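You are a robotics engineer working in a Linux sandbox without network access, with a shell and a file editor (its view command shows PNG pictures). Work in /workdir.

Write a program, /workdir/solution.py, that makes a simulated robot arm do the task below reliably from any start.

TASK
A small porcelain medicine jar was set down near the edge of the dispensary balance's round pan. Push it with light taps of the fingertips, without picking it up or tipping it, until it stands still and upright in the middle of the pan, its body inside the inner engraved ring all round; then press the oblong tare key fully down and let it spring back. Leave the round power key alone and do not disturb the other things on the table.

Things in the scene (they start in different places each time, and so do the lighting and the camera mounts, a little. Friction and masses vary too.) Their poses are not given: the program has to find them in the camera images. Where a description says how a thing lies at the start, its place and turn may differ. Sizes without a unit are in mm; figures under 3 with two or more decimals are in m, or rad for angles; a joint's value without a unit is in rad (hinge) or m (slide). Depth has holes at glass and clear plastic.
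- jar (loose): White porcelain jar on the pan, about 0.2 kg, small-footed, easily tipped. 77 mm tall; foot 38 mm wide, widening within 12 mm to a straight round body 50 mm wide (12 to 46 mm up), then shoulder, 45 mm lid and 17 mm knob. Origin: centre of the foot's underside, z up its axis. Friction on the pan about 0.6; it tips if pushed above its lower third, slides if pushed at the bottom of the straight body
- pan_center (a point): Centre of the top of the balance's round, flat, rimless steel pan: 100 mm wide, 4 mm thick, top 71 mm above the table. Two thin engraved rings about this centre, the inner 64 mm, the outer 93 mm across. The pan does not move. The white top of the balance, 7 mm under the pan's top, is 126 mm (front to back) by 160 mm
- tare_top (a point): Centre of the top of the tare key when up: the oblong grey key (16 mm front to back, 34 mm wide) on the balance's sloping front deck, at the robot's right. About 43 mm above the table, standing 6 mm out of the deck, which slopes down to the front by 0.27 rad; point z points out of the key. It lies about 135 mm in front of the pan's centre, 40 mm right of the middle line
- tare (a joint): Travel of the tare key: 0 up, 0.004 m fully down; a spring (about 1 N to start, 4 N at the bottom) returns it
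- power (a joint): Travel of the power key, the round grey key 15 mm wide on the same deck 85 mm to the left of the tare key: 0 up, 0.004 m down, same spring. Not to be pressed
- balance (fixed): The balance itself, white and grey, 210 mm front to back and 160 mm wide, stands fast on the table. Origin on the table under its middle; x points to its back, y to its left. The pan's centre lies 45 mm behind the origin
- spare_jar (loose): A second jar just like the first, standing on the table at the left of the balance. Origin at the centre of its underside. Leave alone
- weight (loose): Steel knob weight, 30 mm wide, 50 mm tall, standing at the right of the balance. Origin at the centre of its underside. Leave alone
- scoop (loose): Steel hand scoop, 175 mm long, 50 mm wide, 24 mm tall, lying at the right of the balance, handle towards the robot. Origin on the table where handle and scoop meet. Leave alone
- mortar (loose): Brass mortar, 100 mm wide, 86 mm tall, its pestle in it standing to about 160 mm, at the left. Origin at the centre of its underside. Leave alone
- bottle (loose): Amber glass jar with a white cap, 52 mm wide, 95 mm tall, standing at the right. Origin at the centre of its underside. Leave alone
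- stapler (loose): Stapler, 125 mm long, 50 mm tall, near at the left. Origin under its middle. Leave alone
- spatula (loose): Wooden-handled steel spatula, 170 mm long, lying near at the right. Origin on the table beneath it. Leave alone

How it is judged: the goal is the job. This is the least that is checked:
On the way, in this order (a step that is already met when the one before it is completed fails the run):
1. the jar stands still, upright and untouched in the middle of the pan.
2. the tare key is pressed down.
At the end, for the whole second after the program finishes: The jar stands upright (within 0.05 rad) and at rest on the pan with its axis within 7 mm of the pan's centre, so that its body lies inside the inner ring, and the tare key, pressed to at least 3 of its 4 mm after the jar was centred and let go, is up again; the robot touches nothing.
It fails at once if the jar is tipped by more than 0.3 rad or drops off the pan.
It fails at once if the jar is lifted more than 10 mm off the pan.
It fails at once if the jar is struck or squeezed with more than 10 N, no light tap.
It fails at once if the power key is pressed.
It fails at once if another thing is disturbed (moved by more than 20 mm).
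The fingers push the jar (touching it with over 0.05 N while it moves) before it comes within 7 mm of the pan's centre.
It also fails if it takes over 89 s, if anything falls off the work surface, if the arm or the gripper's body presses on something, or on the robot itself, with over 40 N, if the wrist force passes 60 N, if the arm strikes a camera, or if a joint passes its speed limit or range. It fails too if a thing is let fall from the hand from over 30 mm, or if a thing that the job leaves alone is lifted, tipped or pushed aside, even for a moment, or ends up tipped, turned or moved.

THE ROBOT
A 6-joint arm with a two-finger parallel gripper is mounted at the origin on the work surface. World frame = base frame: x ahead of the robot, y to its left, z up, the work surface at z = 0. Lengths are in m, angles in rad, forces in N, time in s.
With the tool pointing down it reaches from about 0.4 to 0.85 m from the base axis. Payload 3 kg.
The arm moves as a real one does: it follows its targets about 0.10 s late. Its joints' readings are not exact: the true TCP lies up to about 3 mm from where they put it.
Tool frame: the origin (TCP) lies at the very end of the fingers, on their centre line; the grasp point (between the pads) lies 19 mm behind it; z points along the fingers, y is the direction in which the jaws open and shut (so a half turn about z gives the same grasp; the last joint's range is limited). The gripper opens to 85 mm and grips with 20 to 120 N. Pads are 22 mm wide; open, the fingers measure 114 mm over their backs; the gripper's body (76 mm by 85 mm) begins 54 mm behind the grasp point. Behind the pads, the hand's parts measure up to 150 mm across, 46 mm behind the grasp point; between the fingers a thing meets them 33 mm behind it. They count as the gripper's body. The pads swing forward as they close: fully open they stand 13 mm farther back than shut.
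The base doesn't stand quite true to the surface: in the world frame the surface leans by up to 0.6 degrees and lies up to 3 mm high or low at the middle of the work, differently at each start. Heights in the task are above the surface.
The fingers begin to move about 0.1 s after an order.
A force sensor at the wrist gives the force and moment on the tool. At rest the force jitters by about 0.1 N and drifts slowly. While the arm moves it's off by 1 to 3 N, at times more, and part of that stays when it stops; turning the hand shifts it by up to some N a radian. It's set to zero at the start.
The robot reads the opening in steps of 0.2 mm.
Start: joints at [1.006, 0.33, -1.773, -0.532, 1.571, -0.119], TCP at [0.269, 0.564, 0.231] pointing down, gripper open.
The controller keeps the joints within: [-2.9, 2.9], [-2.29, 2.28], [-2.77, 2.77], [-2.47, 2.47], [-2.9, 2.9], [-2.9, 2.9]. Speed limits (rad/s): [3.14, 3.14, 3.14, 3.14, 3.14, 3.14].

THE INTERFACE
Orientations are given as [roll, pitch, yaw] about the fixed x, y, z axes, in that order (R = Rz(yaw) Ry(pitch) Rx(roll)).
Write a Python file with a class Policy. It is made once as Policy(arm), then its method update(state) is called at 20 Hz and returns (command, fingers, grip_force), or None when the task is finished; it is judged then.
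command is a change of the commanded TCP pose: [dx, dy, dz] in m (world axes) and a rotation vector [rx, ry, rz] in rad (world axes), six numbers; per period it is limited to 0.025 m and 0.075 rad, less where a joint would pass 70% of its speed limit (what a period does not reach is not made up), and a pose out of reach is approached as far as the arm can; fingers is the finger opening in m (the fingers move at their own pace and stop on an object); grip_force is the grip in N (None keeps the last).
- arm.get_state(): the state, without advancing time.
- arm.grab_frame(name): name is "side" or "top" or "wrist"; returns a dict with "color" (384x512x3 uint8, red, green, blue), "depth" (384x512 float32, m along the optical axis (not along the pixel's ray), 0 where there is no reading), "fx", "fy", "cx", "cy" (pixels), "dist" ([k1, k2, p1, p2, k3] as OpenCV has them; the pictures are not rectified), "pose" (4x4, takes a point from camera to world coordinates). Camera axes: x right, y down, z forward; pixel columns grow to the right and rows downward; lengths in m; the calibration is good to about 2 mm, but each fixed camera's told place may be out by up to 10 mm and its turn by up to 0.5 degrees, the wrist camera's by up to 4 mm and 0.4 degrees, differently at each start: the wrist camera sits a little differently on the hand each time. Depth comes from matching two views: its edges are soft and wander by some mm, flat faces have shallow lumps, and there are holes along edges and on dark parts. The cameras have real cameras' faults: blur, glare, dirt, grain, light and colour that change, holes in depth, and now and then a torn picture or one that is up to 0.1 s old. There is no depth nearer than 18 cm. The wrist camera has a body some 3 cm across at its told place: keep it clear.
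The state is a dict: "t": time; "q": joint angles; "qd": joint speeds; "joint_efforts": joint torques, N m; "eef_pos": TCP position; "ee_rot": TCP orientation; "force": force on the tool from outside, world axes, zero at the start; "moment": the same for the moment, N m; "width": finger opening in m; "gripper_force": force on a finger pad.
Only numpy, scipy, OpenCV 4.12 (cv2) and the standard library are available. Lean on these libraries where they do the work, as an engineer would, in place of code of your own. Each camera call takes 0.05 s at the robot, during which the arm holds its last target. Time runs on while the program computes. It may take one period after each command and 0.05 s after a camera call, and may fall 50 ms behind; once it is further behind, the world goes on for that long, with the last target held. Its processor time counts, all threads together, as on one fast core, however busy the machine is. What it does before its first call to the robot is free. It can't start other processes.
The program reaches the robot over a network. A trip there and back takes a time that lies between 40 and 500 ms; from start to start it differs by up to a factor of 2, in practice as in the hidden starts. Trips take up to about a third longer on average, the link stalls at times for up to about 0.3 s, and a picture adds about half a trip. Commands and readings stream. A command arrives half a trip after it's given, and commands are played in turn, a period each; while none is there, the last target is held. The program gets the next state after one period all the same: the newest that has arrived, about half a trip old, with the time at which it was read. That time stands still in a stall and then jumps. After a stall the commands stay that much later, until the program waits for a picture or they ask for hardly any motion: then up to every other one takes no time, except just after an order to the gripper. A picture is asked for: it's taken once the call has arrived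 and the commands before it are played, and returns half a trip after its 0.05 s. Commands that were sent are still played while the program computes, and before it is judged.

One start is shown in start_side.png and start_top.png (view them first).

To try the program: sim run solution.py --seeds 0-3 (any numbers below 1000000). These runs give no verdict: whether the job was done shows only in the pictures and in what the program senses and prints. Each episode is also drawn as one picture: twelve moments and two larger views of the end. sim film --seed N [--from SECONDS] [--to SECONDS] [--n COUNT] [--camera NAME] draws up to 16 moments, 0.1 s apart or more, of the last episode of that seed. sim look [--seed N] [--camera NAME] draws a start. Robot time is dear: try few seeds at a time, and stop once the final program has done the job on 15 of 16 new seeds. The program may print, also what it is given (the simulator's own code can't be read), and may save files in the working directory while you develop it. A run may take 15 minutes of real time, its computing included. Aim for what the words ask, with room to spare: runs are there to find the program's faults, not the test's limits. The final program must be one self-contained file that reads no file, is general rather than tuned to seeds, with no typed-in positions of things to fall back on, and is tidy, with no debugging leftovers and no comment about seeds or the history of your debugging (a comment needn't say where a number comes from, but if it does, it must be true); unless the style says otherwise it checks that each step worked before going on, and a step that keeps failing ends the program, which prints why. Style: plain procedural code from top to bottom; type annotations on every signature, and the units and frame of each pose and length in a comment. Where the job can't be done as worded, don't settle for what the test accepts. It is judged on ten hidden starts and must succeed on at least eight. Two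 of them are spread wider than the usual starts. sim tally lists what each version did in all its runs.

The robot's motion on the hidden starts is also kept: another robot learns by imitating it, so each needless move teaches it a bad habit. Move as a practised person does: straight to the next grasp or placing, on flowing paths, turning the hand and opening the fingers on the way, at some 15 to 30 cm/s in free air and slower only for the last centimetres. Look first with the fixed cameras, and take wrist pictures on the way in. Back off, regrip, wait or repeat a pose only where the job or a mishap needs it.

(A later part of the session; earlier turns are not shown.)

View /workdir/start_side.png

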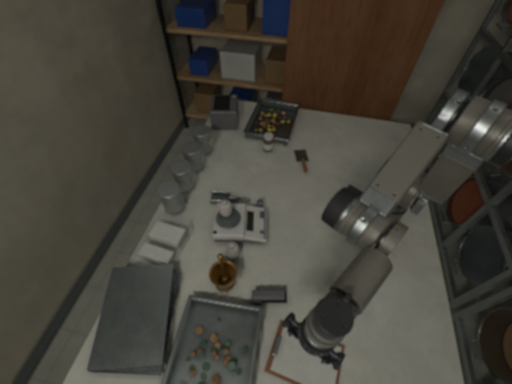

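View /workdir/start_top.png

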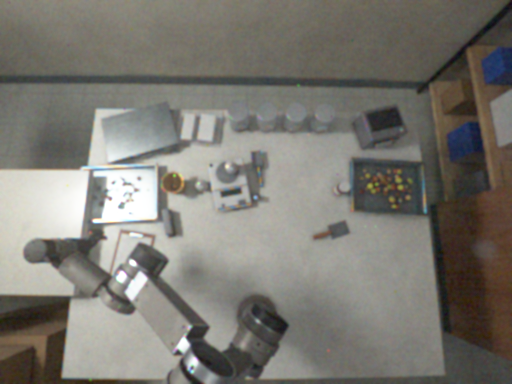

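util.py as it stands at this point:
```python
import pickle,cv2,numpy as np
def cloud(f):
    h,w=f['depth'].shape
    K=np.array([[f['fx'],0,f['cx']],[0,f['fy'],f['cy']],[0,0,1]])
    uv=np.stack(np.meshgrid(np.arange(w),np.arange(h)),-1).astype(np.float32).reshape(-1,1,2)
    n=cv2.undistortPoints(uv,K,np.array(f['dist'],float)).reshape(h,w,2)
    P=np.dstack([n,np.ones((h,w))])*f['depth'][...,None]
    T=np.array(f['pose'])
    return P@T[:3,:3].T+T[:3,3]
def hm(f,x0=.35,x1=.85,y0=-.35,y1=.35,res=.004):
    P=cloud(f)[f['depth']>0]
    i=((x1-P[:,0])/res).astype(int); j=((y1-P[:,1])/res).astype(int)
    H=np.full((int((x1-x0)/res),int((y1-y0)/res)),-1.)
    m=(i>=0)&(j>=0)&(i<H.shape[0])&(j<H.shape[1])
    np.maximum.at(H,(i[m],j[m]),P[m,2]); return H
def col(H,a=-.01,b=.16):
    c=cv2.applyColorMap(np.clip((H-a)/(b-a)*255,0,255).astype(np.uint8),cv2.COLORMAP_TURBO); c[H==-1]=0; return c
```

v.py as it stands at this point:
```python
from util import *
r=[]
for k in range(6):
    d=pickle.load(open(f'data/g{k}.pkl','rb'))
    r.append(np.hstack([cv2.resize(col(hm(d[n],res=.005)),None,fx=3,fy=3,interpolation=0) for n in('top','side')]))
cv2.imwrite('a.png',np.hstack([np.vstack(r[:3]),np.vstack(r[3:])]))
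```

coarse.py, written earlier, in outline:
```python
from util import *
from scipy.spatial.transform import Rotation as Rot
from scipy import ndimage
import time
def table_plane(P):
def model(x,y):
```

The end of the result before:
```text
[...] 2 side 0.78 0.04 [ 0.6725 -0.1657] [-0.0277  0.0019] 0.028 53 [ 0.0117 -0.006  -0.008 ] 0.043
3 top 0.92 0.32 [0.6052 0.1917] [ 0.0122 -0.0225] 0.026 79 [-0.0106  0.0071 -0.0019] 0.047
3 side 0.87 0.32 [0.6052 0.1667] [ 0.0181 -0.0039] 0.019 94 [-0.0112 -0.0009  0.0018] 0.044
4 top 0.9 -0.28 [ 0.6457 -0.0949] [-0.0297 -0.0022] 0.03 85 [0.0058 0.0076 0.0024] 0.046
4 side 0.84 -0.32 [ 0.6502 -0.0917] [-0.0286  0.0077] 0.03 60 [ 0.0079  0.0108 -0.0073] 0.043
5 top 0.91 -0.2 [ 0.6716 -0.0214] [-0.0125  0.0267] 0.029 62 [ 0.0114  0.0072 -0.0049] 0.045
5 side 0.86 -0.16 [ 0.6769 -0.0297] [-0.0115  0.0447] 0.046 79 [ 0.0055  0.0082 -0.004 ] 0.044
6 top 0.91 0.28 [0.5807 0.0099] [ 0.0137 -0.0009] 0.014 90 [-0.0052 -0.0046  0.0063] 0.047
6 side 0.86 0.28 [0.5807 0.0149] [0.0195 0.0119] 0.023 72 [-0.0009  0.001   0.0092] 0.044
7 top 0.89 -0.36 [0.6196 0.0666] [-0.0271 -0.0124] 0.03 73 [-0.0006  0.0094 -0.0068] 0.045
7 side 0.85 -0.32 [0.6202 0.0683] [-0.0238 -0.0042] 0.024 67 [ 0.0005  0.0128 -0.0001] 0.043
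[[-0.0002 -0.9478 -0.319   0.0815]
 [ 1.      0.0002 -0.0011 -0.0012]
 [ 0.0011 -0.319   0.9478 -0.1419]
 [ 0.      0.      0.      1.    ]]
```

```bash
cd /workdir; cat > probe.py <<'E'
import numpy as np, pickle, os, cv2
from scipy.spatial.transform import Rotation as Rot
from scipy import ndimage
E
sed -n '/^def cloud/,/^def hm/p' util.py | head -n -1 >> probe.py
sed -n '/^def table_plane/,/^if __name/p' coarse.py | head -n -1 >> probe.py
cat >> probe.py <<'E'
def R(p): return Rot.from_euler('xyz',[np.pi,-p[4],p[3]])
def script(arm,log):
    st=yield None
    cur=np.r_[st['eef_pos'],st['ee_rot'][2],0.]
    Rc=Rot.from_euler('xyz',st['ee_rot'])
    def move(goal,T):
        nonlocal cur,Rc
        a=cur.copy(); n=int(T*20)
        for i in range(1,n+1):
            s=0.5-0.5*np.cos(np.pi*i/n); p=a+(goal-a)*s
            cmd=np.r_[p[:3]-cur[:3],(R(p)*Rc.inv()).as_rotvec()]; cur=p;Rc=R(p)
            s_=yield (cmd,0.03,20); log['tr'].append((s_,p))
    def hold(n):
        for i in range(n):
            s_=yield (np.zeros(6),0.03,20); log['tr'].append((s_,cur))
    log['top']=arm.grab_frame('top')
    s,yaw,pan,jar,m,c=coarse(log['top'])
    d=pan-jar; d/=np.linalg.norm(d); az=np.arctan2(pan[1],pan[0])-0.12
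    y=az+np.clip((np.arctan2(d[1],d[0])-az+np.pi)%(2*np.pi)-np.pi,-2.75,2.75)
    d=np.array([np.cos(y),np.sin(y)])
    log['coarse']=(yaw,pan,jar); print(yaw,pan,jar,y)
    g=np.r_[jar-0.045*d,0.2,y,0.32]
    yield from move(g,max(3.5,abs(y-cur[3])/0.9))
    yield from hold(3)
    log['w0']=arm.grab_frame('wrist'); log['s0']=arm.get_state()
    g=np.r_[jar-0.056*d,0.095,y,0.32]
    yield from move(g,1.2)
    yield from hold(3)
    log['w1']=arm.grab_frame('wrist'); log['s1']=arm.get_state()
    log['w2']=arm.grab_frame('wrist'); log['s2']=arm.get_state()
    print(log['s2']['q'],log['s2']['eef_pos']-cur[:3],log['s2']['force'])
    pickle.dump(log,open('data/p_%04d_%04d.pkl'%(pan[0]*1000,pan[1]*1000+500),'wb'))
class Policy:
    def __init__(s,arm):
        s.g=script(arm,{'tr':[]}); next(s.g)
    def update(s,st):
        try: return s.g.send(st)
        except StopIteration: return None
E
sim run probe.py --seeds 0-5; ls data pics
```

```text
seed 0: ran (8.13 s)
  peaks (forces smoothed over 0.04 s; joint_speed as a share of its limit): {'wrist_N': 1.12, 'joint_speed': 0.24}
  printed:
    -0.3599999999999992 [0.59461536 0.03164766] [0.59279369 0.05406526] -1.4897139897808955
    [ 0.18008304  0.5759245  -1.96969776 -0.94180777  1.25079107  1.67521256] [0.00015924 0.00010318 0.00055547] [ 0.21804911 -2.14954821  0.23553407]
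seed 1: ran (9.04 s)
  peaks (forces smoothed over 0.04 s; joint_speed as a share of its limit): {'wrist_N': 0.96, 'joint_speed': 0.3}
  printed:
    0.3200000000000014 [0.60521559 0.1916555 ] [0.61737831 0.16913284] 2.065946215194768
    [-0.02544996  0.64707712 -1.67774383 -0.59033724  1.84828555 -2.11413421] [0.0003059  0.00013219 0.00061644] [ 0.82664265  0.93743749 -0.17442583]
seed 2: ran (8.43 s)
  peaks (forces smoothed over 0.04 s; joint_speed as a share of its limit): {'wrist_N': 0.84, 'joint_speed': 0.23}
  printed:
    -0.27999999999999914 [ 0.64574749 -0.094936  ] [ 0.61606619 -0.09717663] 0.07534662092469002
    [-0.36341919  0.685277   -2.31706926 -1.7242646   1.70518801 -0.41877002] [0.0001676  0.00016859 0.00058646] [-0.06955338 -0.49693983 -0.00712646]
seed 3: ran (8.47 s)
  peaks (forces smoothed over 0.04 s; joint_speed as a share of its limit): {'wrist_N': 1.45, 'joint_speed': 0.27}
  printed:
    0.040000000000001146 [ 0.667464   -0.16070048] [ 0.64225328 -0.17337948] 0.46598165106995226
    [-0.54050374  0.66203892 -2.08625486 -1.35373712  1.84074591 -0.98254876] [4.30033448e-05 2.06436865e-04 5.47781829e-04] [ 0.02566264 -0.20464003  0.0303625 ]
seed 4: ran (8.68 s)
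  peaks (forces smoothed over 0.04 s; joint_speed as a share of its limit): {'wrist_N': 1.23, 'joint_speed': 0.26}
  printed:
    -0.27999999999999914 [ 0.60074749 -0.089936  ] [ 0.57569992 -0.10765357] 0.61564633571135
    [-0.51409913  0.55587364 -2.33169561 -1.45793977  1.86028413 -1.10899948] [0.00018845 0.00016832 0.00054501] [ 0.07756166 -0.0575074   0.18640206]
seed 5: ran (8.72 s)
  peaks (forces smoothed over 0.04 s; joint_speed as a share of its limit): {'wrist_N': 0.86, 'joint_speed': 0.19}
  printed:
    -0.3599999999999992 [0.61961536 0.06664766] [0.59255792 0.05423431] 0.4301295376635785
    [-0.15364929  0.65529231 -2.40096151 -1.75644362  1.74561935 -0.55990609] [0.00022133 0.00020661 0.00058537] [ 0.563794   -0.35846821  0.08690574]
seed 0 drawn, picture: /workdir/pics/film_14_0.png
seed 1 drawn, picture: /workdir/pics/film_14_1.png
seed 2 drawn, picture: /workdir/pics/film_14_2.png
seed 3 drawn, picture: /workdir/pics/film_14_3.png
seed 4 drawn, picture: /workdir/pics/film_14_4.png
seed 5 drawn, picture: /workdir/pics/film_14_5.png
6 run
data:
g0.pkl
g1.pkl
g2.pkl
g3.pkl
g4.pkl
g5.pkl
g6.pkl
g7.pkl
p_0594_0531.pkl
p_0600_0410.pkl
p_0605_0691.pkl
p_0619_0566.pkl
p_0645_0405.pkl
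p_0667_0339.pkl

pics:
film_14_0.png
film_14_1.png
film_14_2.png
film_14_3.png
film_14_4.png
film_14_5.png
look_1.png
```

```bash
cd /workdir; cat > v.py <<'E'
from util import *
import glob
fs=sorted(glob.glob('data/p_*'))
for name,part in (('a.png',fs[:3]),('b.png',fs[3:])):
  r=[]
  for f in part:
    d=pickle.load(open(f,'rb'))
    P=cloud(d['w0']); H=P[...,2]; H[d['w0']['depth']==0]=-1
    r.append(np.hstack([d['w0']['color'][:,:,::-1],col(H),d['w1']['color'][:,:,::-1]]))
  cv2.imwrite(name,np.vstack(r))
E
python v.py
```

View /workdir/a.png

View /workdir/b.png

View /workdir/pics/film_14_0.png

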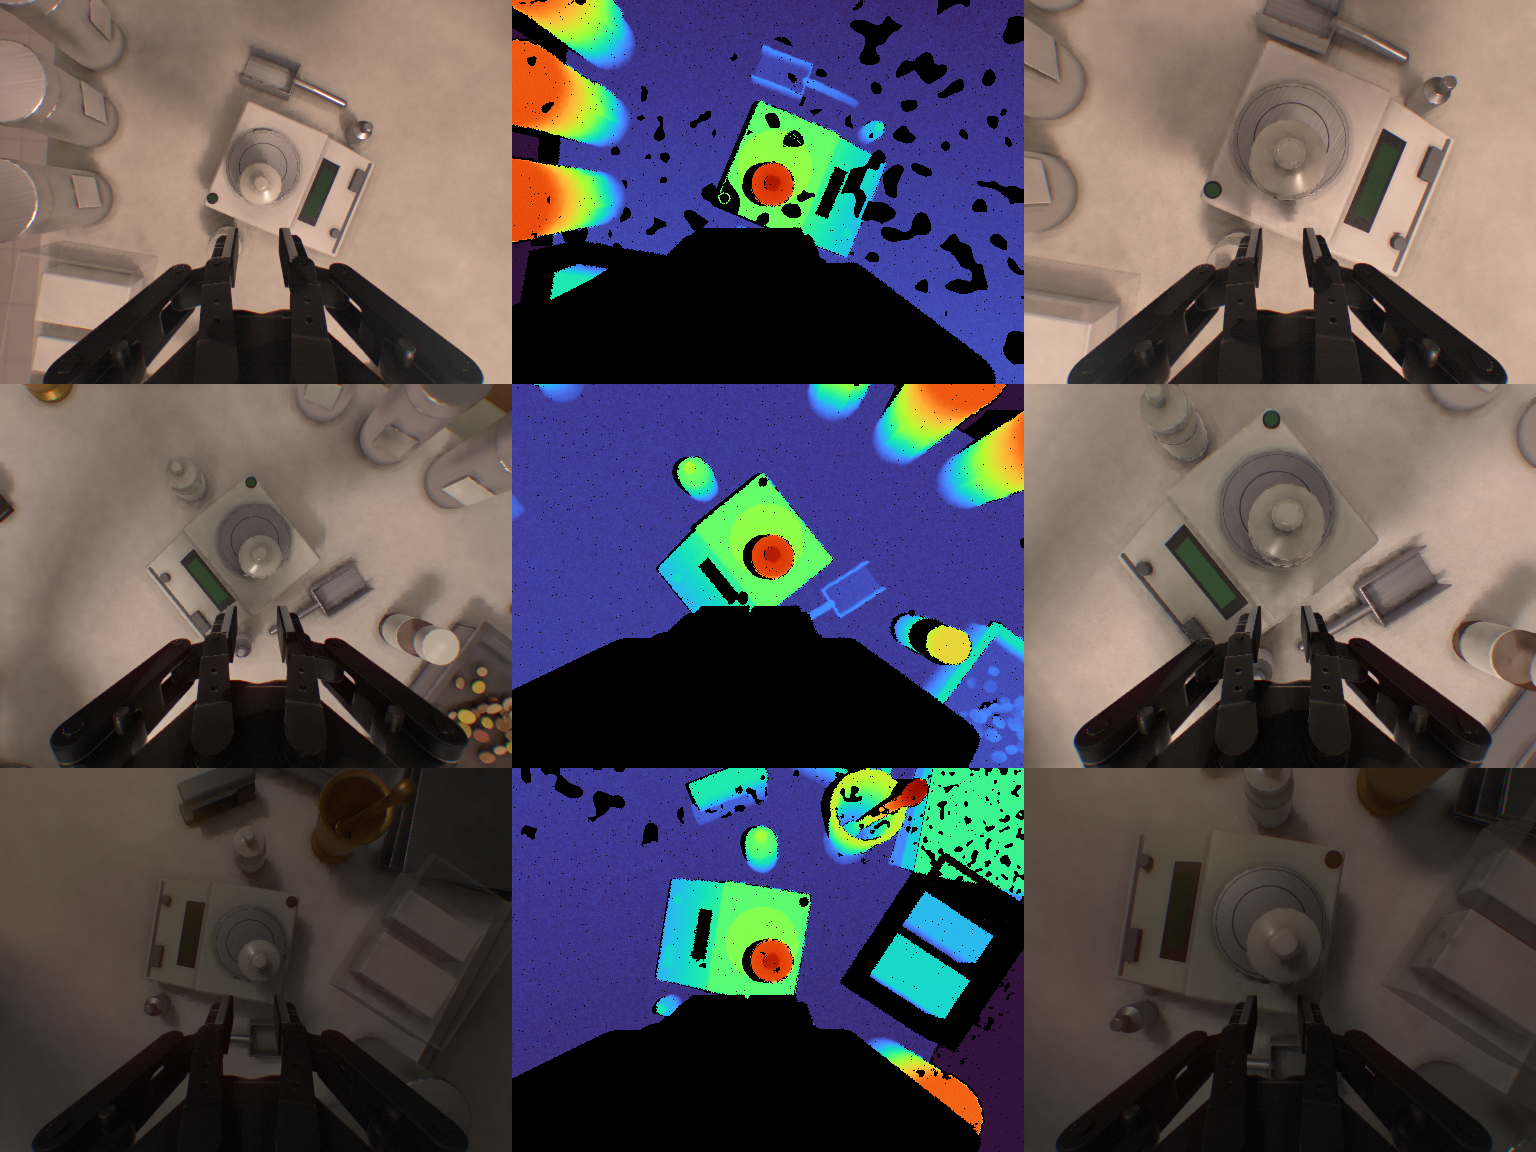

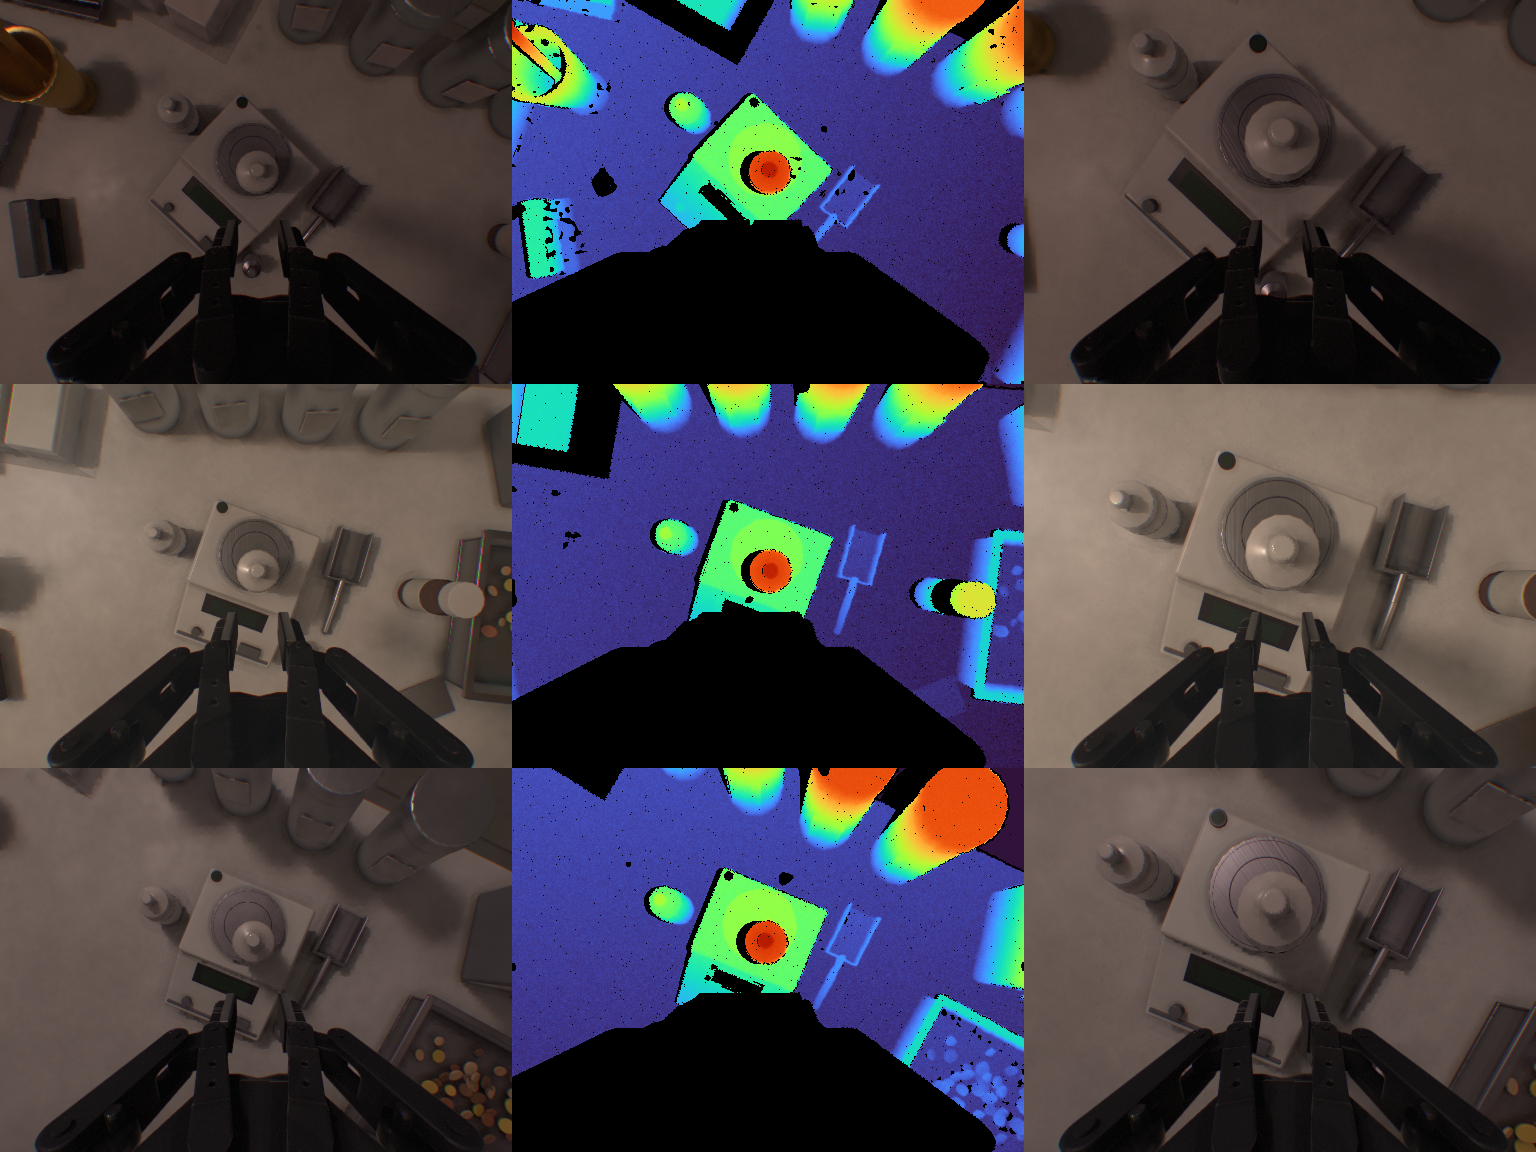

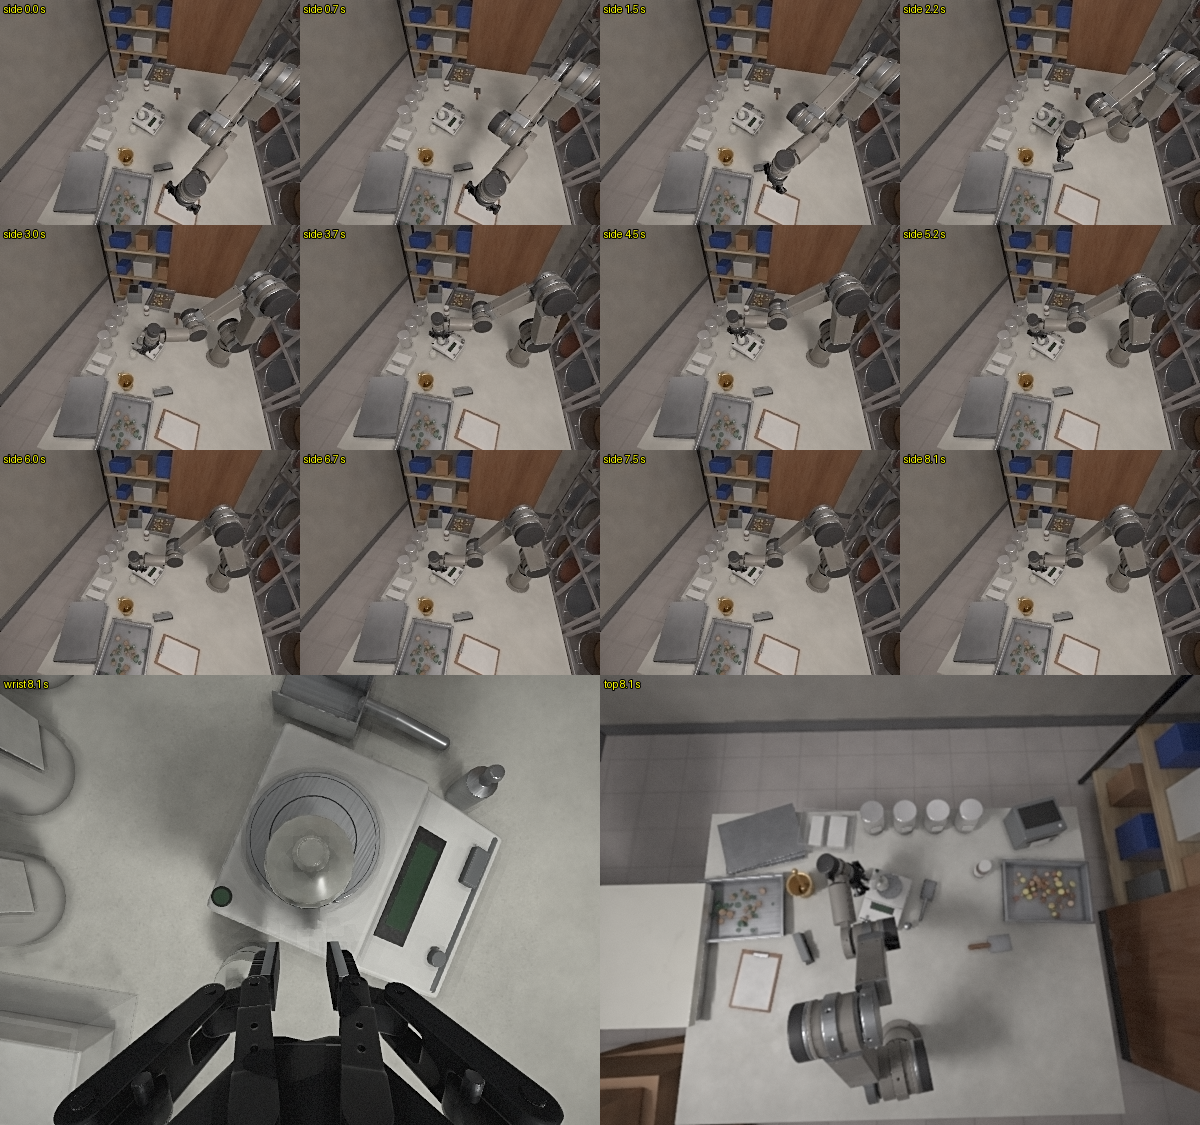

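```bash
cd /workdir; cat > kin.py <<'E'
from util import *
import glob
from scipy.optimize import least_squares
from scipy.spatial.transform import Rotation as Rot
def rot(a,t): return Rot.from_euler(a,t).as_matrix()
def fk(q,p):
    R=rot('z',q[0]); x=np.array([0,0,p[0]])
    R=R@rot('y',q[1]); x=x+R@[0,0,p[1]]
    R=R@rot('y',-q[2]); x=x+R@[0,0,p[2]]
    R=R@rot('y',q[3]); x=x+R@[0,p[3],p[4]]
    R=R@rot('z',np.pi/2-q[4]) if p[6]>0 else R@rot('z',q[4]-np.pi/2)
    R=R@rot('y',np.pi/2); x=x+R@[0,0,p[5]]
    R=R@rot('z',q[5]+np.pi)
    return x,R
if __name__=='__main__':
    S=[s for f in glob.glob('data/p_*') for s,_ in pickle.load(open(f,'rb'))['tr'][::8]]
    for sg in(1,-1):
        r=least_squares(lambda p:np.concatenate([fk(s['q'],np.r_[p,sg])[0]-s['eef_pos'] for s in S]),[.2,.5,.4,.07,.1,.25])
        print(sg,r.x,np.abs(r.fun).max(),[np.round((Rot.from_matrix(fk(s['q'],np.r_[r.x,sg])[1]).inv()*Rot.from_euler('xyz',s['ee_rot'])).as_rotvec(),3) for s in S[::20]])
    d=pickle.load(open('data/p_0594_0531.pkl','rb'))
    for s,p in d['tr'][::4]: print(round(s['t'],2),np.round((s['eef_pos']-p[:3])*1000,1),np.round(s['force'],2),round(s['width'],4))
E
python kin.py
cat > v.py <<'E'
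from util import *
import glob
fs=sorted(glob.glob('data/p_*'))
r=[]
for f in fs:
    d=pickle.load(open(f,'rb'))
    c=d['w1']['color'][50:250,150:370,::-1].astype(float); c=(c*235/np.percentile(c,99)).clip(0,255).astype(np.uint8)
    r.append(cv2.resize(c,None,fx=2.5,fy=2.5,interpolation=cv2.INTER_CUBIC))
cv2.imwrite('a.png',np.vstack([np.hstack(r[:3]),np.hstack(r[3:])]))
r=[]
for f in (fs[0],fs[2]):
    d=pickle.load(open(f,'rb'))
    P=cloud(d['w1']); H=P[...,2]; H[d['w1']['depth']==0]=-1
    sl=np.s_[60:290,300:450] if f==fs[0] else np.s_[50:280,70:220]
    c=d['w1']['color'][sl][...,::-1].astype(float); c=(c*235/np.percentile(c,99)).clip(0,255).astype(np.uint8)
    r+= [c,col(H[sl],.02,.07)]
cv2.imwrite('b.png',cv2.resize(np.hstack(r),None,fx=3,fy=3,interpolation=0))
E
python v.py
```

View /workdir/a.png

View /workdir/b.png

```text
1 [-0.04174427  0.30729884  0.24762404  0.08275333  0.32074009 -0.09724504] 0.06100596432961247 [array([ 0.,  0., -0.]), array([ 0.234,  0.292, -0.   ]), array([-0., -0., -0.]), array([-0.159,  0.507, -0.   ])]
-1 [0.27552 0.3619  0.31484 0.07419 0.23202 0.2269 ] 2.684202304870098e-10 [array([ 0., -0., -0.]), array([ 0., -0., -0.]), array([ 0., -0., -0.]), array([ 0.,  0., -0.])]
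0.35 [-0.2  0.2 -0. ] [0.05 0.14 0.01] 0.0855
0.56 [-4.   5.8  0.4] [-0.16 -0.02  0.04] 0.0855
0.75 [-12.9  18.7   1.2] [0.11 0.17 0.15] 0.0776
0.97 [-21.9  31.9   3.1] [-0.64  0.25 -0.35] 0.0453
1.15 [-30.9  45.3   3.7] [ 0.29  0.31 -0.21] 0.03
1.37 [-37.4  54.7   4.3] [-0.15  1.52 -0.59] 0.03
1.57 [-43.3  63.    4.9] [-0.16  0.42 -0.06] 0.03
1.75 [-53.4  77.8   5.8] [ 0.22  1.04 -0.46] 0.03
1.98 [-54.2  79.4   6. ] [ 0.63 -0.83  0.06] 0.03
2.15 [-59.4  87.    6.5] [ 0.13  0.21 -0.4 ] 0.03
2.37 [-57.   83.8   6.3] [ 0.22 -0.82 -0.39] 0.03
2.54 [-58.6  86.5   8.3] [-0.54 -1.26  0.14] 0.03
2.73 [-57.5  82.1   8.7] [ 1.62 -0.74 -0.95] 0.03
2.98 [-46.6  66.3   7.9] [ 1.08 -1.8   0.17] 0.03
3.17 [-40.9  58.3   7.5] [ 0.27 -1.97 -0.41] 0.03
3.36 [-33.6  47.9   6.8] [ 0.31 -3.04 -0.13] 0.03
3.58 [-23.1  32.8   5.7] [ 0.53 -2.58  0.06] 0.03
3.77 [-13.5  18.9   4.9] [ 0.45 -2.85  0.61] 0.03
3.98 [-4.5  6.2  3. ] [ 0.11 -2.47  0.18] 0.03
4.62 [ 0.2 -0.5  7.6] [ 0.08 -2.26  0.17] 0.03
4.85 [ 0.2 -2.6 25.9] [ 0.17 -2.53  0.44] 0.03
5.03 [ 2.7 -4.9 46. ] [ 0.47 -2.42  0.96] 0.03
5.25 [ 1.9 -7.8 50.2] [ 0.03 -3.39  0.82] 0.03
5.45 [ 2.  -8.4 43.7] [-0.14 -2.46  0.8 ] 0.03
5.65 [ 1.8 -6.5 25.3] [-0.34 -2.26  0.55] 0.03
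```

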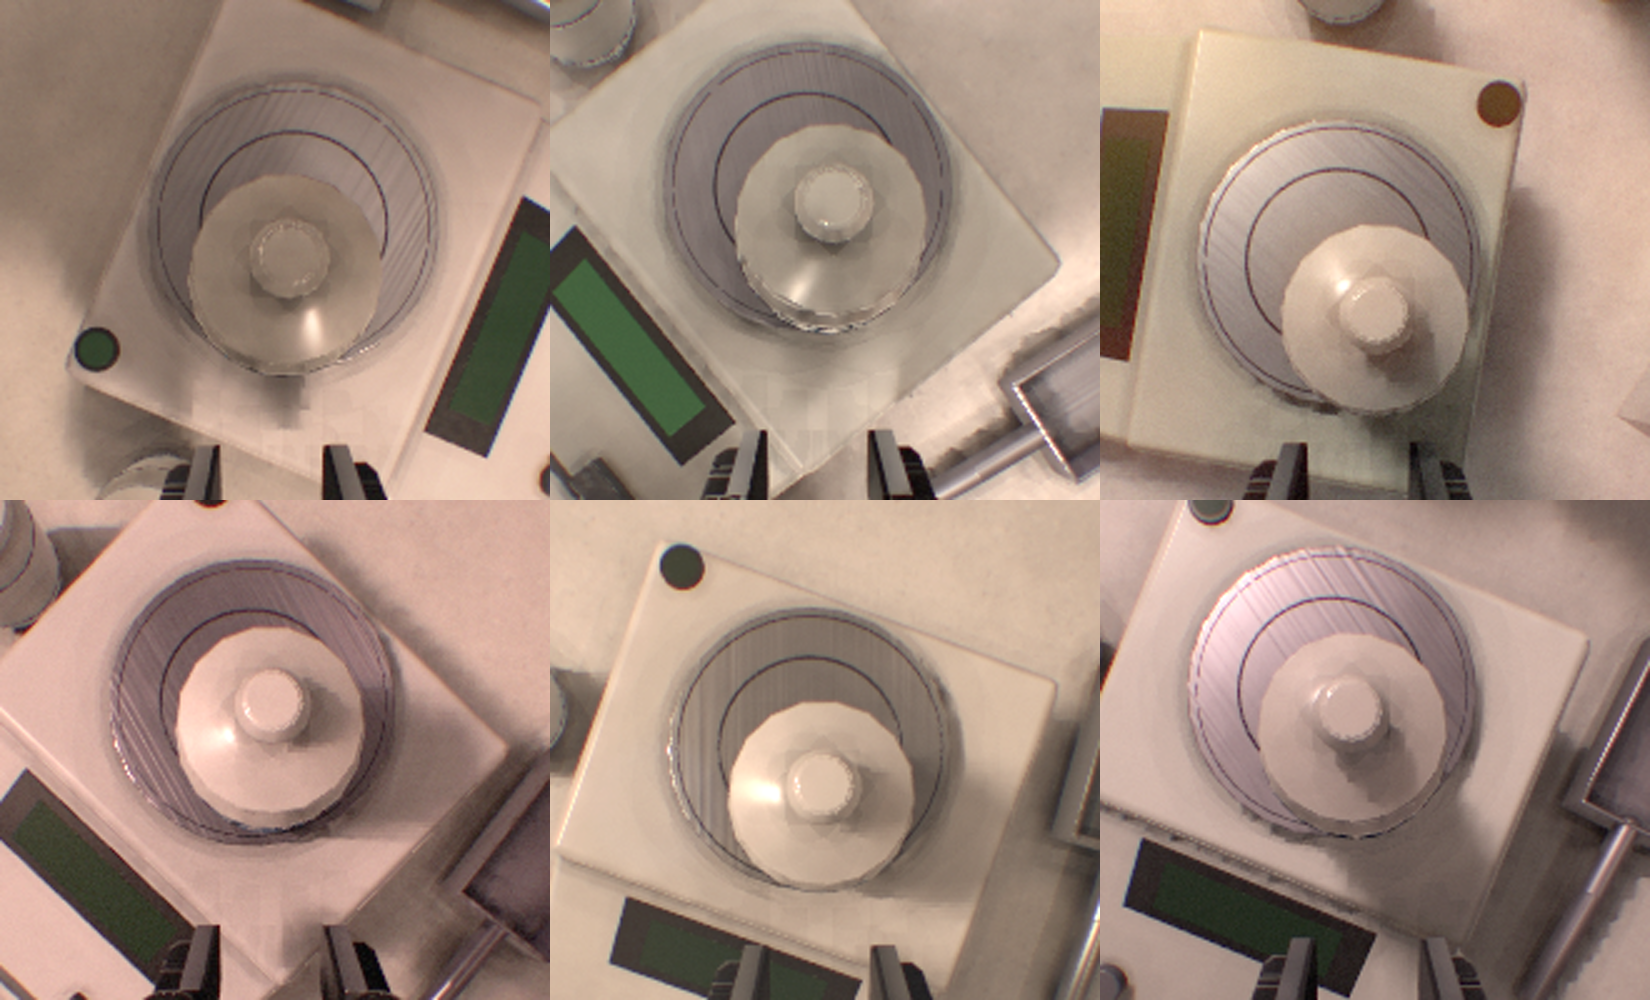

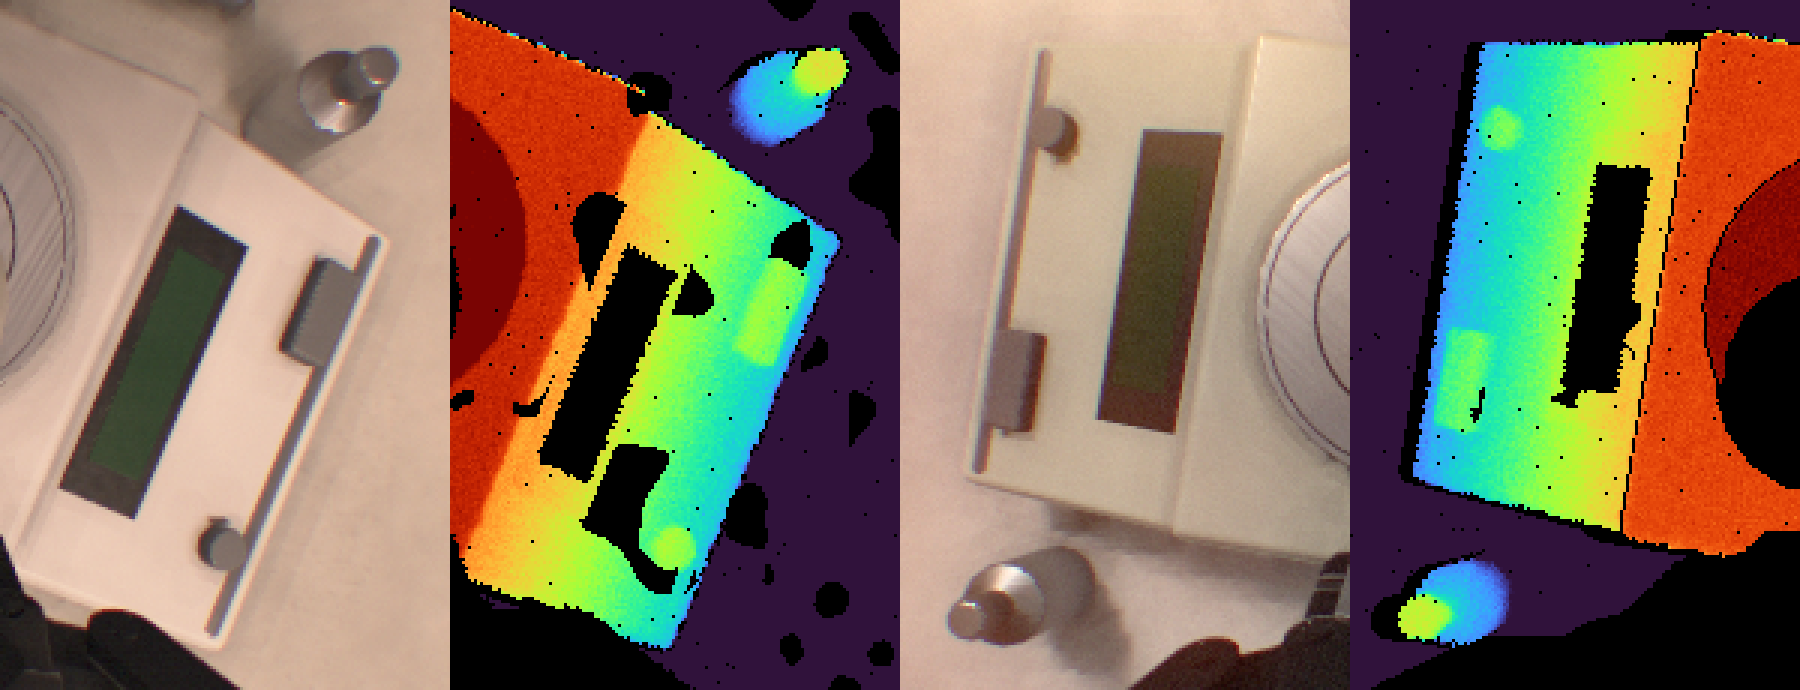

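```bash
cd /workdir; cat > lim.py <<'E'
from kin import *
p=[0.27552,0.3619,0.31484,0.07419,0.23202,0.2269,-1]
def ik(x,R,q0):
    r=least_squares(lambda q:np.r_[fk(q,p)[0]-x,0.3*Rot.from_matrix(fk(q,p)[1]@R.T).as_rotvec()],q0); return r.x,np.abs(r.fun).max()
if __name__=='__main__':
  np.set_printoptions(precision=2,suppress=True)
  for px in (.52,.56,.68,.74):
    for yaw in (0,1.57,-1.57,2.6,-2.9):
        d=np.array([np.cos(yaw),np.sin(yaw),0]); R=Rot.from_euler('xyz',[np.pi,-.32,yaw]).as_matrix()
        print(px,yaw,*[ (lambda a:f'{a[0]} {a[1]:.3f}')(ik(np.array([px,0,z])-.072*d,R,[-.1,.6,-2,-1,1.57,-.1-yaw])) for z in(.083,.2)])
    for t in(.27,.14,0):
        R=(Rot.from_euler('y',-t)*Rot.from_euler('xyz',[np.pi,0,0])).as_matrix()
        print('key',px,t,ik(np.array([px-.14,-.04,.04]),R,[-.1,.6,-2,-1,1.57,0]))
E
python lim.py
cat > fine.py <<'E'
from util import *
from coarse import table_plane
import glob,time
def project(f,P):
    T=f['pose']; C=(P-T[:3,3])@T[:3,:3]
    return C[...,:2]/C[...,2:]*[f['fx'],f['fy']]+[f['cx'],f['cy']]
def edges(f):
    c=cv2.GaussianBlur(np.log(f['color'].astype(np.float32)+8),(0,0),0.7)
    gx=cv2.Sobel(c,-1,1,0)/8; gy=cv2.Sobel(c,-1,0,1)/8
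    a=(gx*gx-gy*gy).sum(2); b=(2*gx*gy).sum(2); m=(gx*gx+gy*gy).sum(2)
    return np.dstack([a,b])/(m+0.03**2)[...,None]
A=np.linspace(0,2*np.pi,72,endpoint=False); U=np.c_[np.cos(A),np.sin(A),0*A]
def score(f,E,C,circles):
    tot=0
    for r,h in circles:
        ring=U*r+[0,0,h]
        uv=project(f,C[:,None]+ring).astype(np.float32)
        n=uv[0]-uv[0].mean(0); t=2*np.arctan2(n[:,1],n[:,0])
        s=cv2.remap(E,uv,None,cv2.INTER_LINEAR)
        tot=tot+(s[...,0]@np.cos(t)+s[...,1]@np.sin(t))/len(A)
    return tot/len(circles)
def fit(f,E,c,circles,span):
    for sp,st in((span,.001),(.001,.00025)):
        g=np.arange(-sp,sp+st/2,st); C=c+np.stack(np.meshgrid(g,g,[0.]),-1).reshape(-1,3)
        s=score(f,E,C,circles); c=C[s.argmax()]
    return c,s.max()
if __name__=='__main__':
    np.set_printoptions(precision=4,suppress=True)
    import sys
    for fn in sorted(glob.glob('data/p_*')):
        d=pickle.load(open(fn,'rb')); yaw,pan,jar=d['coarse']
        f=d['w0']; P=cloud(f)[f['depth']>0]; c=table_plane(P[np.linalg.norm(P[:,:2]-pan,axis=1)<.25]); h=P[:,2]-P[:,:2]@c[:2]-c[2]
        near=np.linalg.norm(P[:,:2]-pan,axis=1)<0.075
        z0=pan@c[:2]+c[2]
        j=P[near&(h>.125),:2].mean(0)
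        pc,s=fit(f,edges(f),np.r_[pan,z0+.071],[(.05,0),(.0465,0),(.032,0)],.02)
        rr=np.linalg.norm(P[:,:2]-pc[:2],axis=1); rj=np.linalg.norm(P[:,:2]-j,axis=1)
        zp=np.median(P[(rr<.045)&(rj>.03),2])
        print(fn,'plane',c,'z0',round(z0,4),'pan h',round(zp-z0,4),'pan',pc,round(s,2),'coarse err',pan-pc[:2],'jar',j,'dir err',round(np.angle(complex(*(pan-jar))/complex(*(pc[:2]-j))),2), 'off',np.linalg.norm(j-pc[:2]).round(4))
        print('  prof',[round((np.median(P[(rj>=a)&(rj<a+.002),2])-zp)*1000,1) for a in np.arange(0,.026,.002)])
        b=(P[:,0]>.78)&(h>.12)&(h<.16)
        if b.sum()>50: print('  back',np.percentile(P[b,0],.5).round(3),np.percentile(h[b],[50,99]))
        for k in('w0','w1','w2'):
            f=d[k];E=edges(f);t=time.time()
            p2,s=fit(f,E,np.r_[pan,zp],[(.05,0),(.0465,0),(.032,0)],.02)
            j2,s2=fit(f,E,np.r_[j,zp],[(.0225,.06),(.0085,.075)],.012)
            print('  ',k,p2[:2]-pc[:2],round(s,2),j2[:2]-j,round(s2,2),round(time.time()-t,3))
        print('  pan r',[int(100*score(f,E,p2[None],[(r,0)])[0]) for r in np.arange(.029,.054,.001)])
        print('  lid h',[int(100*fit(f,E,j2,[(.0225,h)],.002)[1]) for h in np.arange(.048,.07,.002)])
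        print('  knob h',[int(100*fit(f,E,j2,[(.0085,h)],.002)[1]) for h in np.arange(.06,.084,.002)])
E
python fine.py | sed 's/np.float64//g'
```

```text
0.52 0 [-0.2   0.84 -2.7  -2.28  1.63 -0.19] 0.000 [-0.2   0.09 -2.67 -1.5   1.63 -0.19] 0.000
0.52 1.57 [-0.41  0.43 -2.2  -0.94  1.86 -2.  ] 0.000 [-0.41  0.14 -2.07 -0.51  1.86 -2.  ] 0.000
0.52 -1.57 [ 0.13  0.49 -2.22 -1.1   1.25  1.71] 0.000 [ 0.13  0.18 -2.11 -0.67  1.25  1.71] 0.000
0.52 2.6 [-0.23  0.56 -1.76 -0.44  1.67 -2.84] 0.000 [-0.23  0.38 -1.61 -0.11  1.67 -2.84] 0.000
0.52 -2.9 [-0.06  0.58 -1.71 -0.42  1.48  2.85] 0.000 [-0.06  0.41 -1.56 -0.09  1.48  2.85] 0.000
key 0.52 0.27 (array([-0.36,  1.27, -2.83, -2.78,  1.66, -0.35]), np.float64(2.5424107263916085e-14))
key 0.52 0.14 (array([-0.33,  0.91, -2.81, -2.29,  1.62, -0.32]), np.float64(1.9371393378264656e-11))
key 0.52 0 (array([-0.3 ,  0.59, -2.74, -1.76,  1.57, -0.3 ]), np.float64(1.6669790547929608e-12))
0.56 0 [-0.18  0.77 -2.57 -2.09  1.63 -0.17] 0.000 [-0.18  0.18 -2.55 -1.47  1.63 -0.17] 0.000
0.56 1.57 [-0.38  0.5  -2.07 -0.88  1.87 -1.97] 0.000 [-0.38  0.24 -1.95 -0.5   1.87 -1.97] 0.000
0.56 -1.57 [ 0.12  0.55 -2.09 -1.03  1.25  1.7 ] 0.000 [ 0.12  0.27 -1.98 -0.65  1.25  1.7 ] 0.000
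0.56 2.6 [-0.22  0.64 -1.61 -0.37  1.67 -2.83] 0.000 [-0.22  0.48 -1.45 -0.06  1.67 -2.83] 0.000
0.56 -2.9 [-0.06  0.67 -1.55 -0.34  1.48  2.86] 0.000 [-0.06  0.51 -1.4  -0.03  1.48  2.86] 0.000
key 0.56 0.27 (array([-0.32,  1.05, -2.72, -2.46,  1.65, -0.31]), np.float64(7.090360520933814e-10))
key 0.56 0.14 (array([-0.29,  0.79, -2.69, -2.04,  1.61, -0.29]), np.float64(2.420539393921395e-10))
key 0.56 0 (array([-0.27,  0.56, -2.61, -1.6 ,  1.57, -0.27]), np.float64(9.160953162723473e-09))
0.68 0 [-0.14  0.77 -2.18 -1.7   1.61 -0.13] 0.000 [-0.14  0.4  -2.17 -1.32  1.61 -0.13] 0.000
0.68 1.57 [-0.31  0.72 -1.64 -0.69  1.87 -1.9 ] 0.000 [-0.31  0.53 -1.53 -0.39  1.87 -1.9 ] 0.000
0.68 -1.57 [ 0.1   0.75 -1.65 -0.8   1.25  1.68] 0.000 [ 0.1   0.55 -1.56 -0.5   1.25  1.68] 0.000
0.68 2.6 [-0.18  0.94 -1.04 -0.1   1.68 -2.8 ] 0.000 [-0.18  0.83 -0.84  0.19  1.68 -2.8 ] 0.000
0.68 -2.9 [-0.05  0.98 -0.95 -0.05  1.48  2.87] 0.000 [-0.05  0.89 -0.74  0.25  1.48  2.87] 0.000
key 0.68 0.27 (array([-0.24,  0.86, -2.36, -1.9 ,  1.63, -0.23]), np.float64(7.473188734508085e-15))
key 0.68 0.14 (array([-0.22,  0.73, -2.31, -1.6 ,  1.6 , -0.22]), np.float64(1.1200018690260549e-10))
key 0.68 0 (array([-0.21,  0.63, -2.22, -1.28,  1.57, -0.21]), np.float64(1.5765166949677223e-14))
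0.74 0 [-0.12  0.82 -1.97 -1.54  1.61 -0.12] 0.000 [-0.12  0.51 -1.96 -1.22  1.61 -0.12] 0.000
0.74 1.57 [-0.29  0.85 -1.39 -0.57  1.88 -1.87] 0.000 [-0.29  0.68 -1.28 -0.3   1.88 -1.87] 0.000
0.74 -1.57 [ 0.09  0.87 -1.4  -0.67  1.25  1.67] 0.000 [ 0.09  0.7  -1.3  -0.4   1.25  1.67] 0.000
0.74 2.6 [-0.17  1.16 -0.59  0.12  1.68 -2.79] 0.000 [-0.17  1.18 -0.18  0.52  1.68 -2.79] 0.000
0.74 -2.9 [-0.05  1.24 -0.42  0.23  1.48  2.87] 0.000 [-0.05  1.26 -0.    0.6   1.48  2.87] 0.006
key 0.74 0.27 (array([-0.21,  0.86, -2.16, -1.72,  1.63, -0.2 ]), np.float64(2.51985210475425e-10))
key 0.74 0.14 (array([-0.2 ,  0.77, -2.1 , -1.44,  1.6 , -0.2 ]), np.float64(1.0380585280245214e-13))
key 0.74 0 (array([-0.19,  0.7 , -2.01, -1.14,  1.57, -0.19]), np.float64(6.8770766858961e-11))
data/p_0594_0531.pkl plane [ 0.0002  0.0139 -0.0001] z0 0.0005 pan h 0.0708 pan [0.5884 0.0329 0.0715] 0.52 coarse err [ 0.0062 -0.0013] jar [0.5894 0.0591] dir err 0.12 off 0.0262
  prof [(77.4), (77.6), (77.5), (75.8), (67.1), (66.0), (65.1), (64.2), (63.2), (62.3), (61.0), (53.6), (44.1)]
  back 0.828 [0.1278 0.1297]
   w0 [0.     0.0005] 0.52 [0.001 0.001] 0.54 0.017
   w1 [-0.0028 -0.0008] 0.6 [-0.0002 -0.002 ] 0.57 0.017
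   w2 [-0.0028 -0.0013] 0.59 [-0.0002 -0.0017] 0.59 0.018
  pan r [39, 57, 58, 62, 53, 25, 6, 0, 1, 1, 1, 0, 0, 6, 18, 38, 49, 55, 52, 47, 49, 56, 61, 65, 57]
  lid h [35, 38, 43, 57, 66, 66, 59, 59, 61, 54, 47, 42]
  knob h [48, 55, 64, 71, 75, 76, 72, 65, 53, 53, 54, 50, 54]
data/p_0600_0410.pkl plane [-0.0032 -0.0015  0.0018] z0 0.0001 pan h 0.0708 pan [ 0.6037 -0.0867  0.0711] 0.56 coarse err [-0.003  -0.0033] jar [ 0.5841 -0.1057] dir err -0.15 off 0.0273
  prof [(76.7), (76.8), (76.6), (74.5), (66.3), (65.0), (64.3), (63.5), (62.4), (61.5), (60.3), (50.2), (42.8)]
  back 0.83 [0.1271 0.1292]
   w0 [0. 0.] 0.56 [-0.0005 -0.0005] 0.59 0.017
   w1 [-0.003   0.0023] 0.6 [0.     0.0003] 0.67 0.017
   w2 [-0.0022  0.003 ] 0.61 [-0.0002  0.0003] 0.72 0.018
  pan r [40, 53, 52, 57, 48, 23, 7, 2, 0, 2, 5, 6, 7, 11, 19, 35, 41, 50, 57, 56, 64, 67, 67, 66, 61]
  lid h [38, 42, 53, 65, 75, 81, 80, 74, 72, 69, 60, 45]
  knob h [63, 74, 81, 85, 86, 85, 80, 70, 58, 60, 52, 56, 51]
data/p_0605_0691.pkl plane [-0.0044  0.0059 -0.0006] z0 -0.0022 pan h 0.071 pan [0.604  0.1712 0.0688] 0.51 coarse err [0.0012 0.0205] jar [0.6265 0.1577] dir err -0.54 off 0.0263
  prof [(77.2), (77.1), (76.9), (74.7), (66.9), (65.1), (64.3), (63.6), (62.6), (61.5), (60.3), (54.0), (42.2)]
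  back 0.836 [0.128  0.1296]
   w0 [0. 0.] 0.51 [-0.0002  0.0015] 0.55 0.018
   w1 [0.001 0.002] 0.6 [-0.0005 -0.001 ] 0.53 0.017
   w2 [0.0012 0.002 ] 0.59 [-0.0008 -0.0013] 0.53 0.018
  pan r [17, 31, 47, 58, 53, 42, 29, 11, -1, -1, 0, -1, 0, 1, 7, 22, 31, 56, 56, 52, 60, 57, 49, 50, 60]
  lid h [41, 46, 69, 84, 90, 90, 85, 73, 52, 51, 55, 50]
  knob h [42, 40, 37, 36, 37, 33, 32, 30, 28, 26, 30, 28, 26]
data/p_0619_0566.pkl plane [ 0.0012  0.0112 -0.0022] z0 -0.0007 pan h 0.0709 pan [0.6196 0.0709 0.0703] 0.63 coarse err [ 0.     -0.0043] jar [0.6002 0.0576] dir err -0.17 off 0.0235
  prof [(76.1), (76.6), (76.3), (74.3), (65.8), (64.5), (63.7), (62.9), (61.9), (60.9), (59.5), (48.6), (28.7)]
  back 0.831 [0.1265 0.1288]
   w0 [0. 0.] 0.63 [-0.0012 -0.0005] 0.67 0.019
   w1 [-0.0032  0.0015] 0.64 [-0.0015 -0.0012] 0.66 0.025
   w2 [-0.0032  0.0018] 0.62 [-0.0015 -0.001 ] 0.68 0.018
  pan r [36, 44, 48, 53, 45, 37, 30, 23, 21, 23, 27, 30, 31, 27, 25, 45, 50, 58, 54, 56, 64, 71, 71, 64, 67]
  lid h [55, 55, 55, 92, 92, 88, 84, 88, 84, 75, 70, 72]
  knob h [48, 57, 60, 61, 61, 59, 58, 57, 50, 53, 53, 53, 54]
data/p_0645_0405.pkl plane [ 0.0041  0.0064 -0.005 ] z0 -0.0029 pan h 0.0707 pan [ 0.6297 -0.0954  0.0681] 0.65 coarse err [0.016  0.0005] jar [ 0.6083 -0.0985] dir err -0.06 off 0.0217
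  prof [(77.3), (76.8), (76.7), (74.8), (66.7), (65.1), (64.4), (63.4), (62.4), (61.5), (60.3), (53.7), (41.2)]
  back 0.828 [0.1235 0.1274]
   w0 [0. 0.] 0.64 [0.0015 0.0008] 0.65 0.018
   w1 [0.0002 0.0008] 0.68 [-0.0005  0.0005] 0.67 0.017
   w2 [-0.0002  0.0033] 0.69 [-0.0015  0.0003] 0.63 0.017
  pan r [13, 27, 43, 55, 50, 47, 35, 16, 10, 14, 12, 8, 10, 7, 11, 30, 48, 72, 73, 66, 71, 72, 63, 59, 57]
  lid h [45, 55, 77, 88, 93, 93, 91, 86, 79, 68, 63, 61]
  knob h [58, 54, 50, 49, 49, 49, 46, 44, 40, 43, 42, 41, 36]
data/p_0667_0339.pkl plane [ 0.0122  0.0061 -0.0071] z0 0.0 pan h 0.0711 pan [ 0.6665 -0.1495  0.071 ] 0.48 coarse err [ 0.001  -0.0113] jar [ 0.6454 -0.1672] dir err -0.24 off 0.0275
  prof [(76.4), (76.2), (76.0), (73.5), (65.2), (64.3), (63.6), (62.7), (61.8), (61.0), (59.6), (50.2), (35.1)]
  back 0.827 [0.1274 0.1291]
   w0 [ 0.     -0.0003] 0.48 [0.0022 0.0003] 0.5 0.019
   w1 [0.     0.0013] 0.62 [0.     0.0008] 0.43 0.02
   w2 [0.    0.001] 0.6 [0.     0.0005] 0.46 0.018
  pan r [13, 25, 43, 53, 42, 35, 26, 9, 4, 3, 4, 4, 4, 7, 16, 28, 32, 57, 54, 53, 58, 67, 60, 57, 60]
  lid h [44, 56, 77, 87, 87, 79, 59, 56, 55, 47, 45, 45]
  knob h [42, 35, 42, 40, 39, 38, 36, 32, 32, 29, 28, 26, 20]
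```

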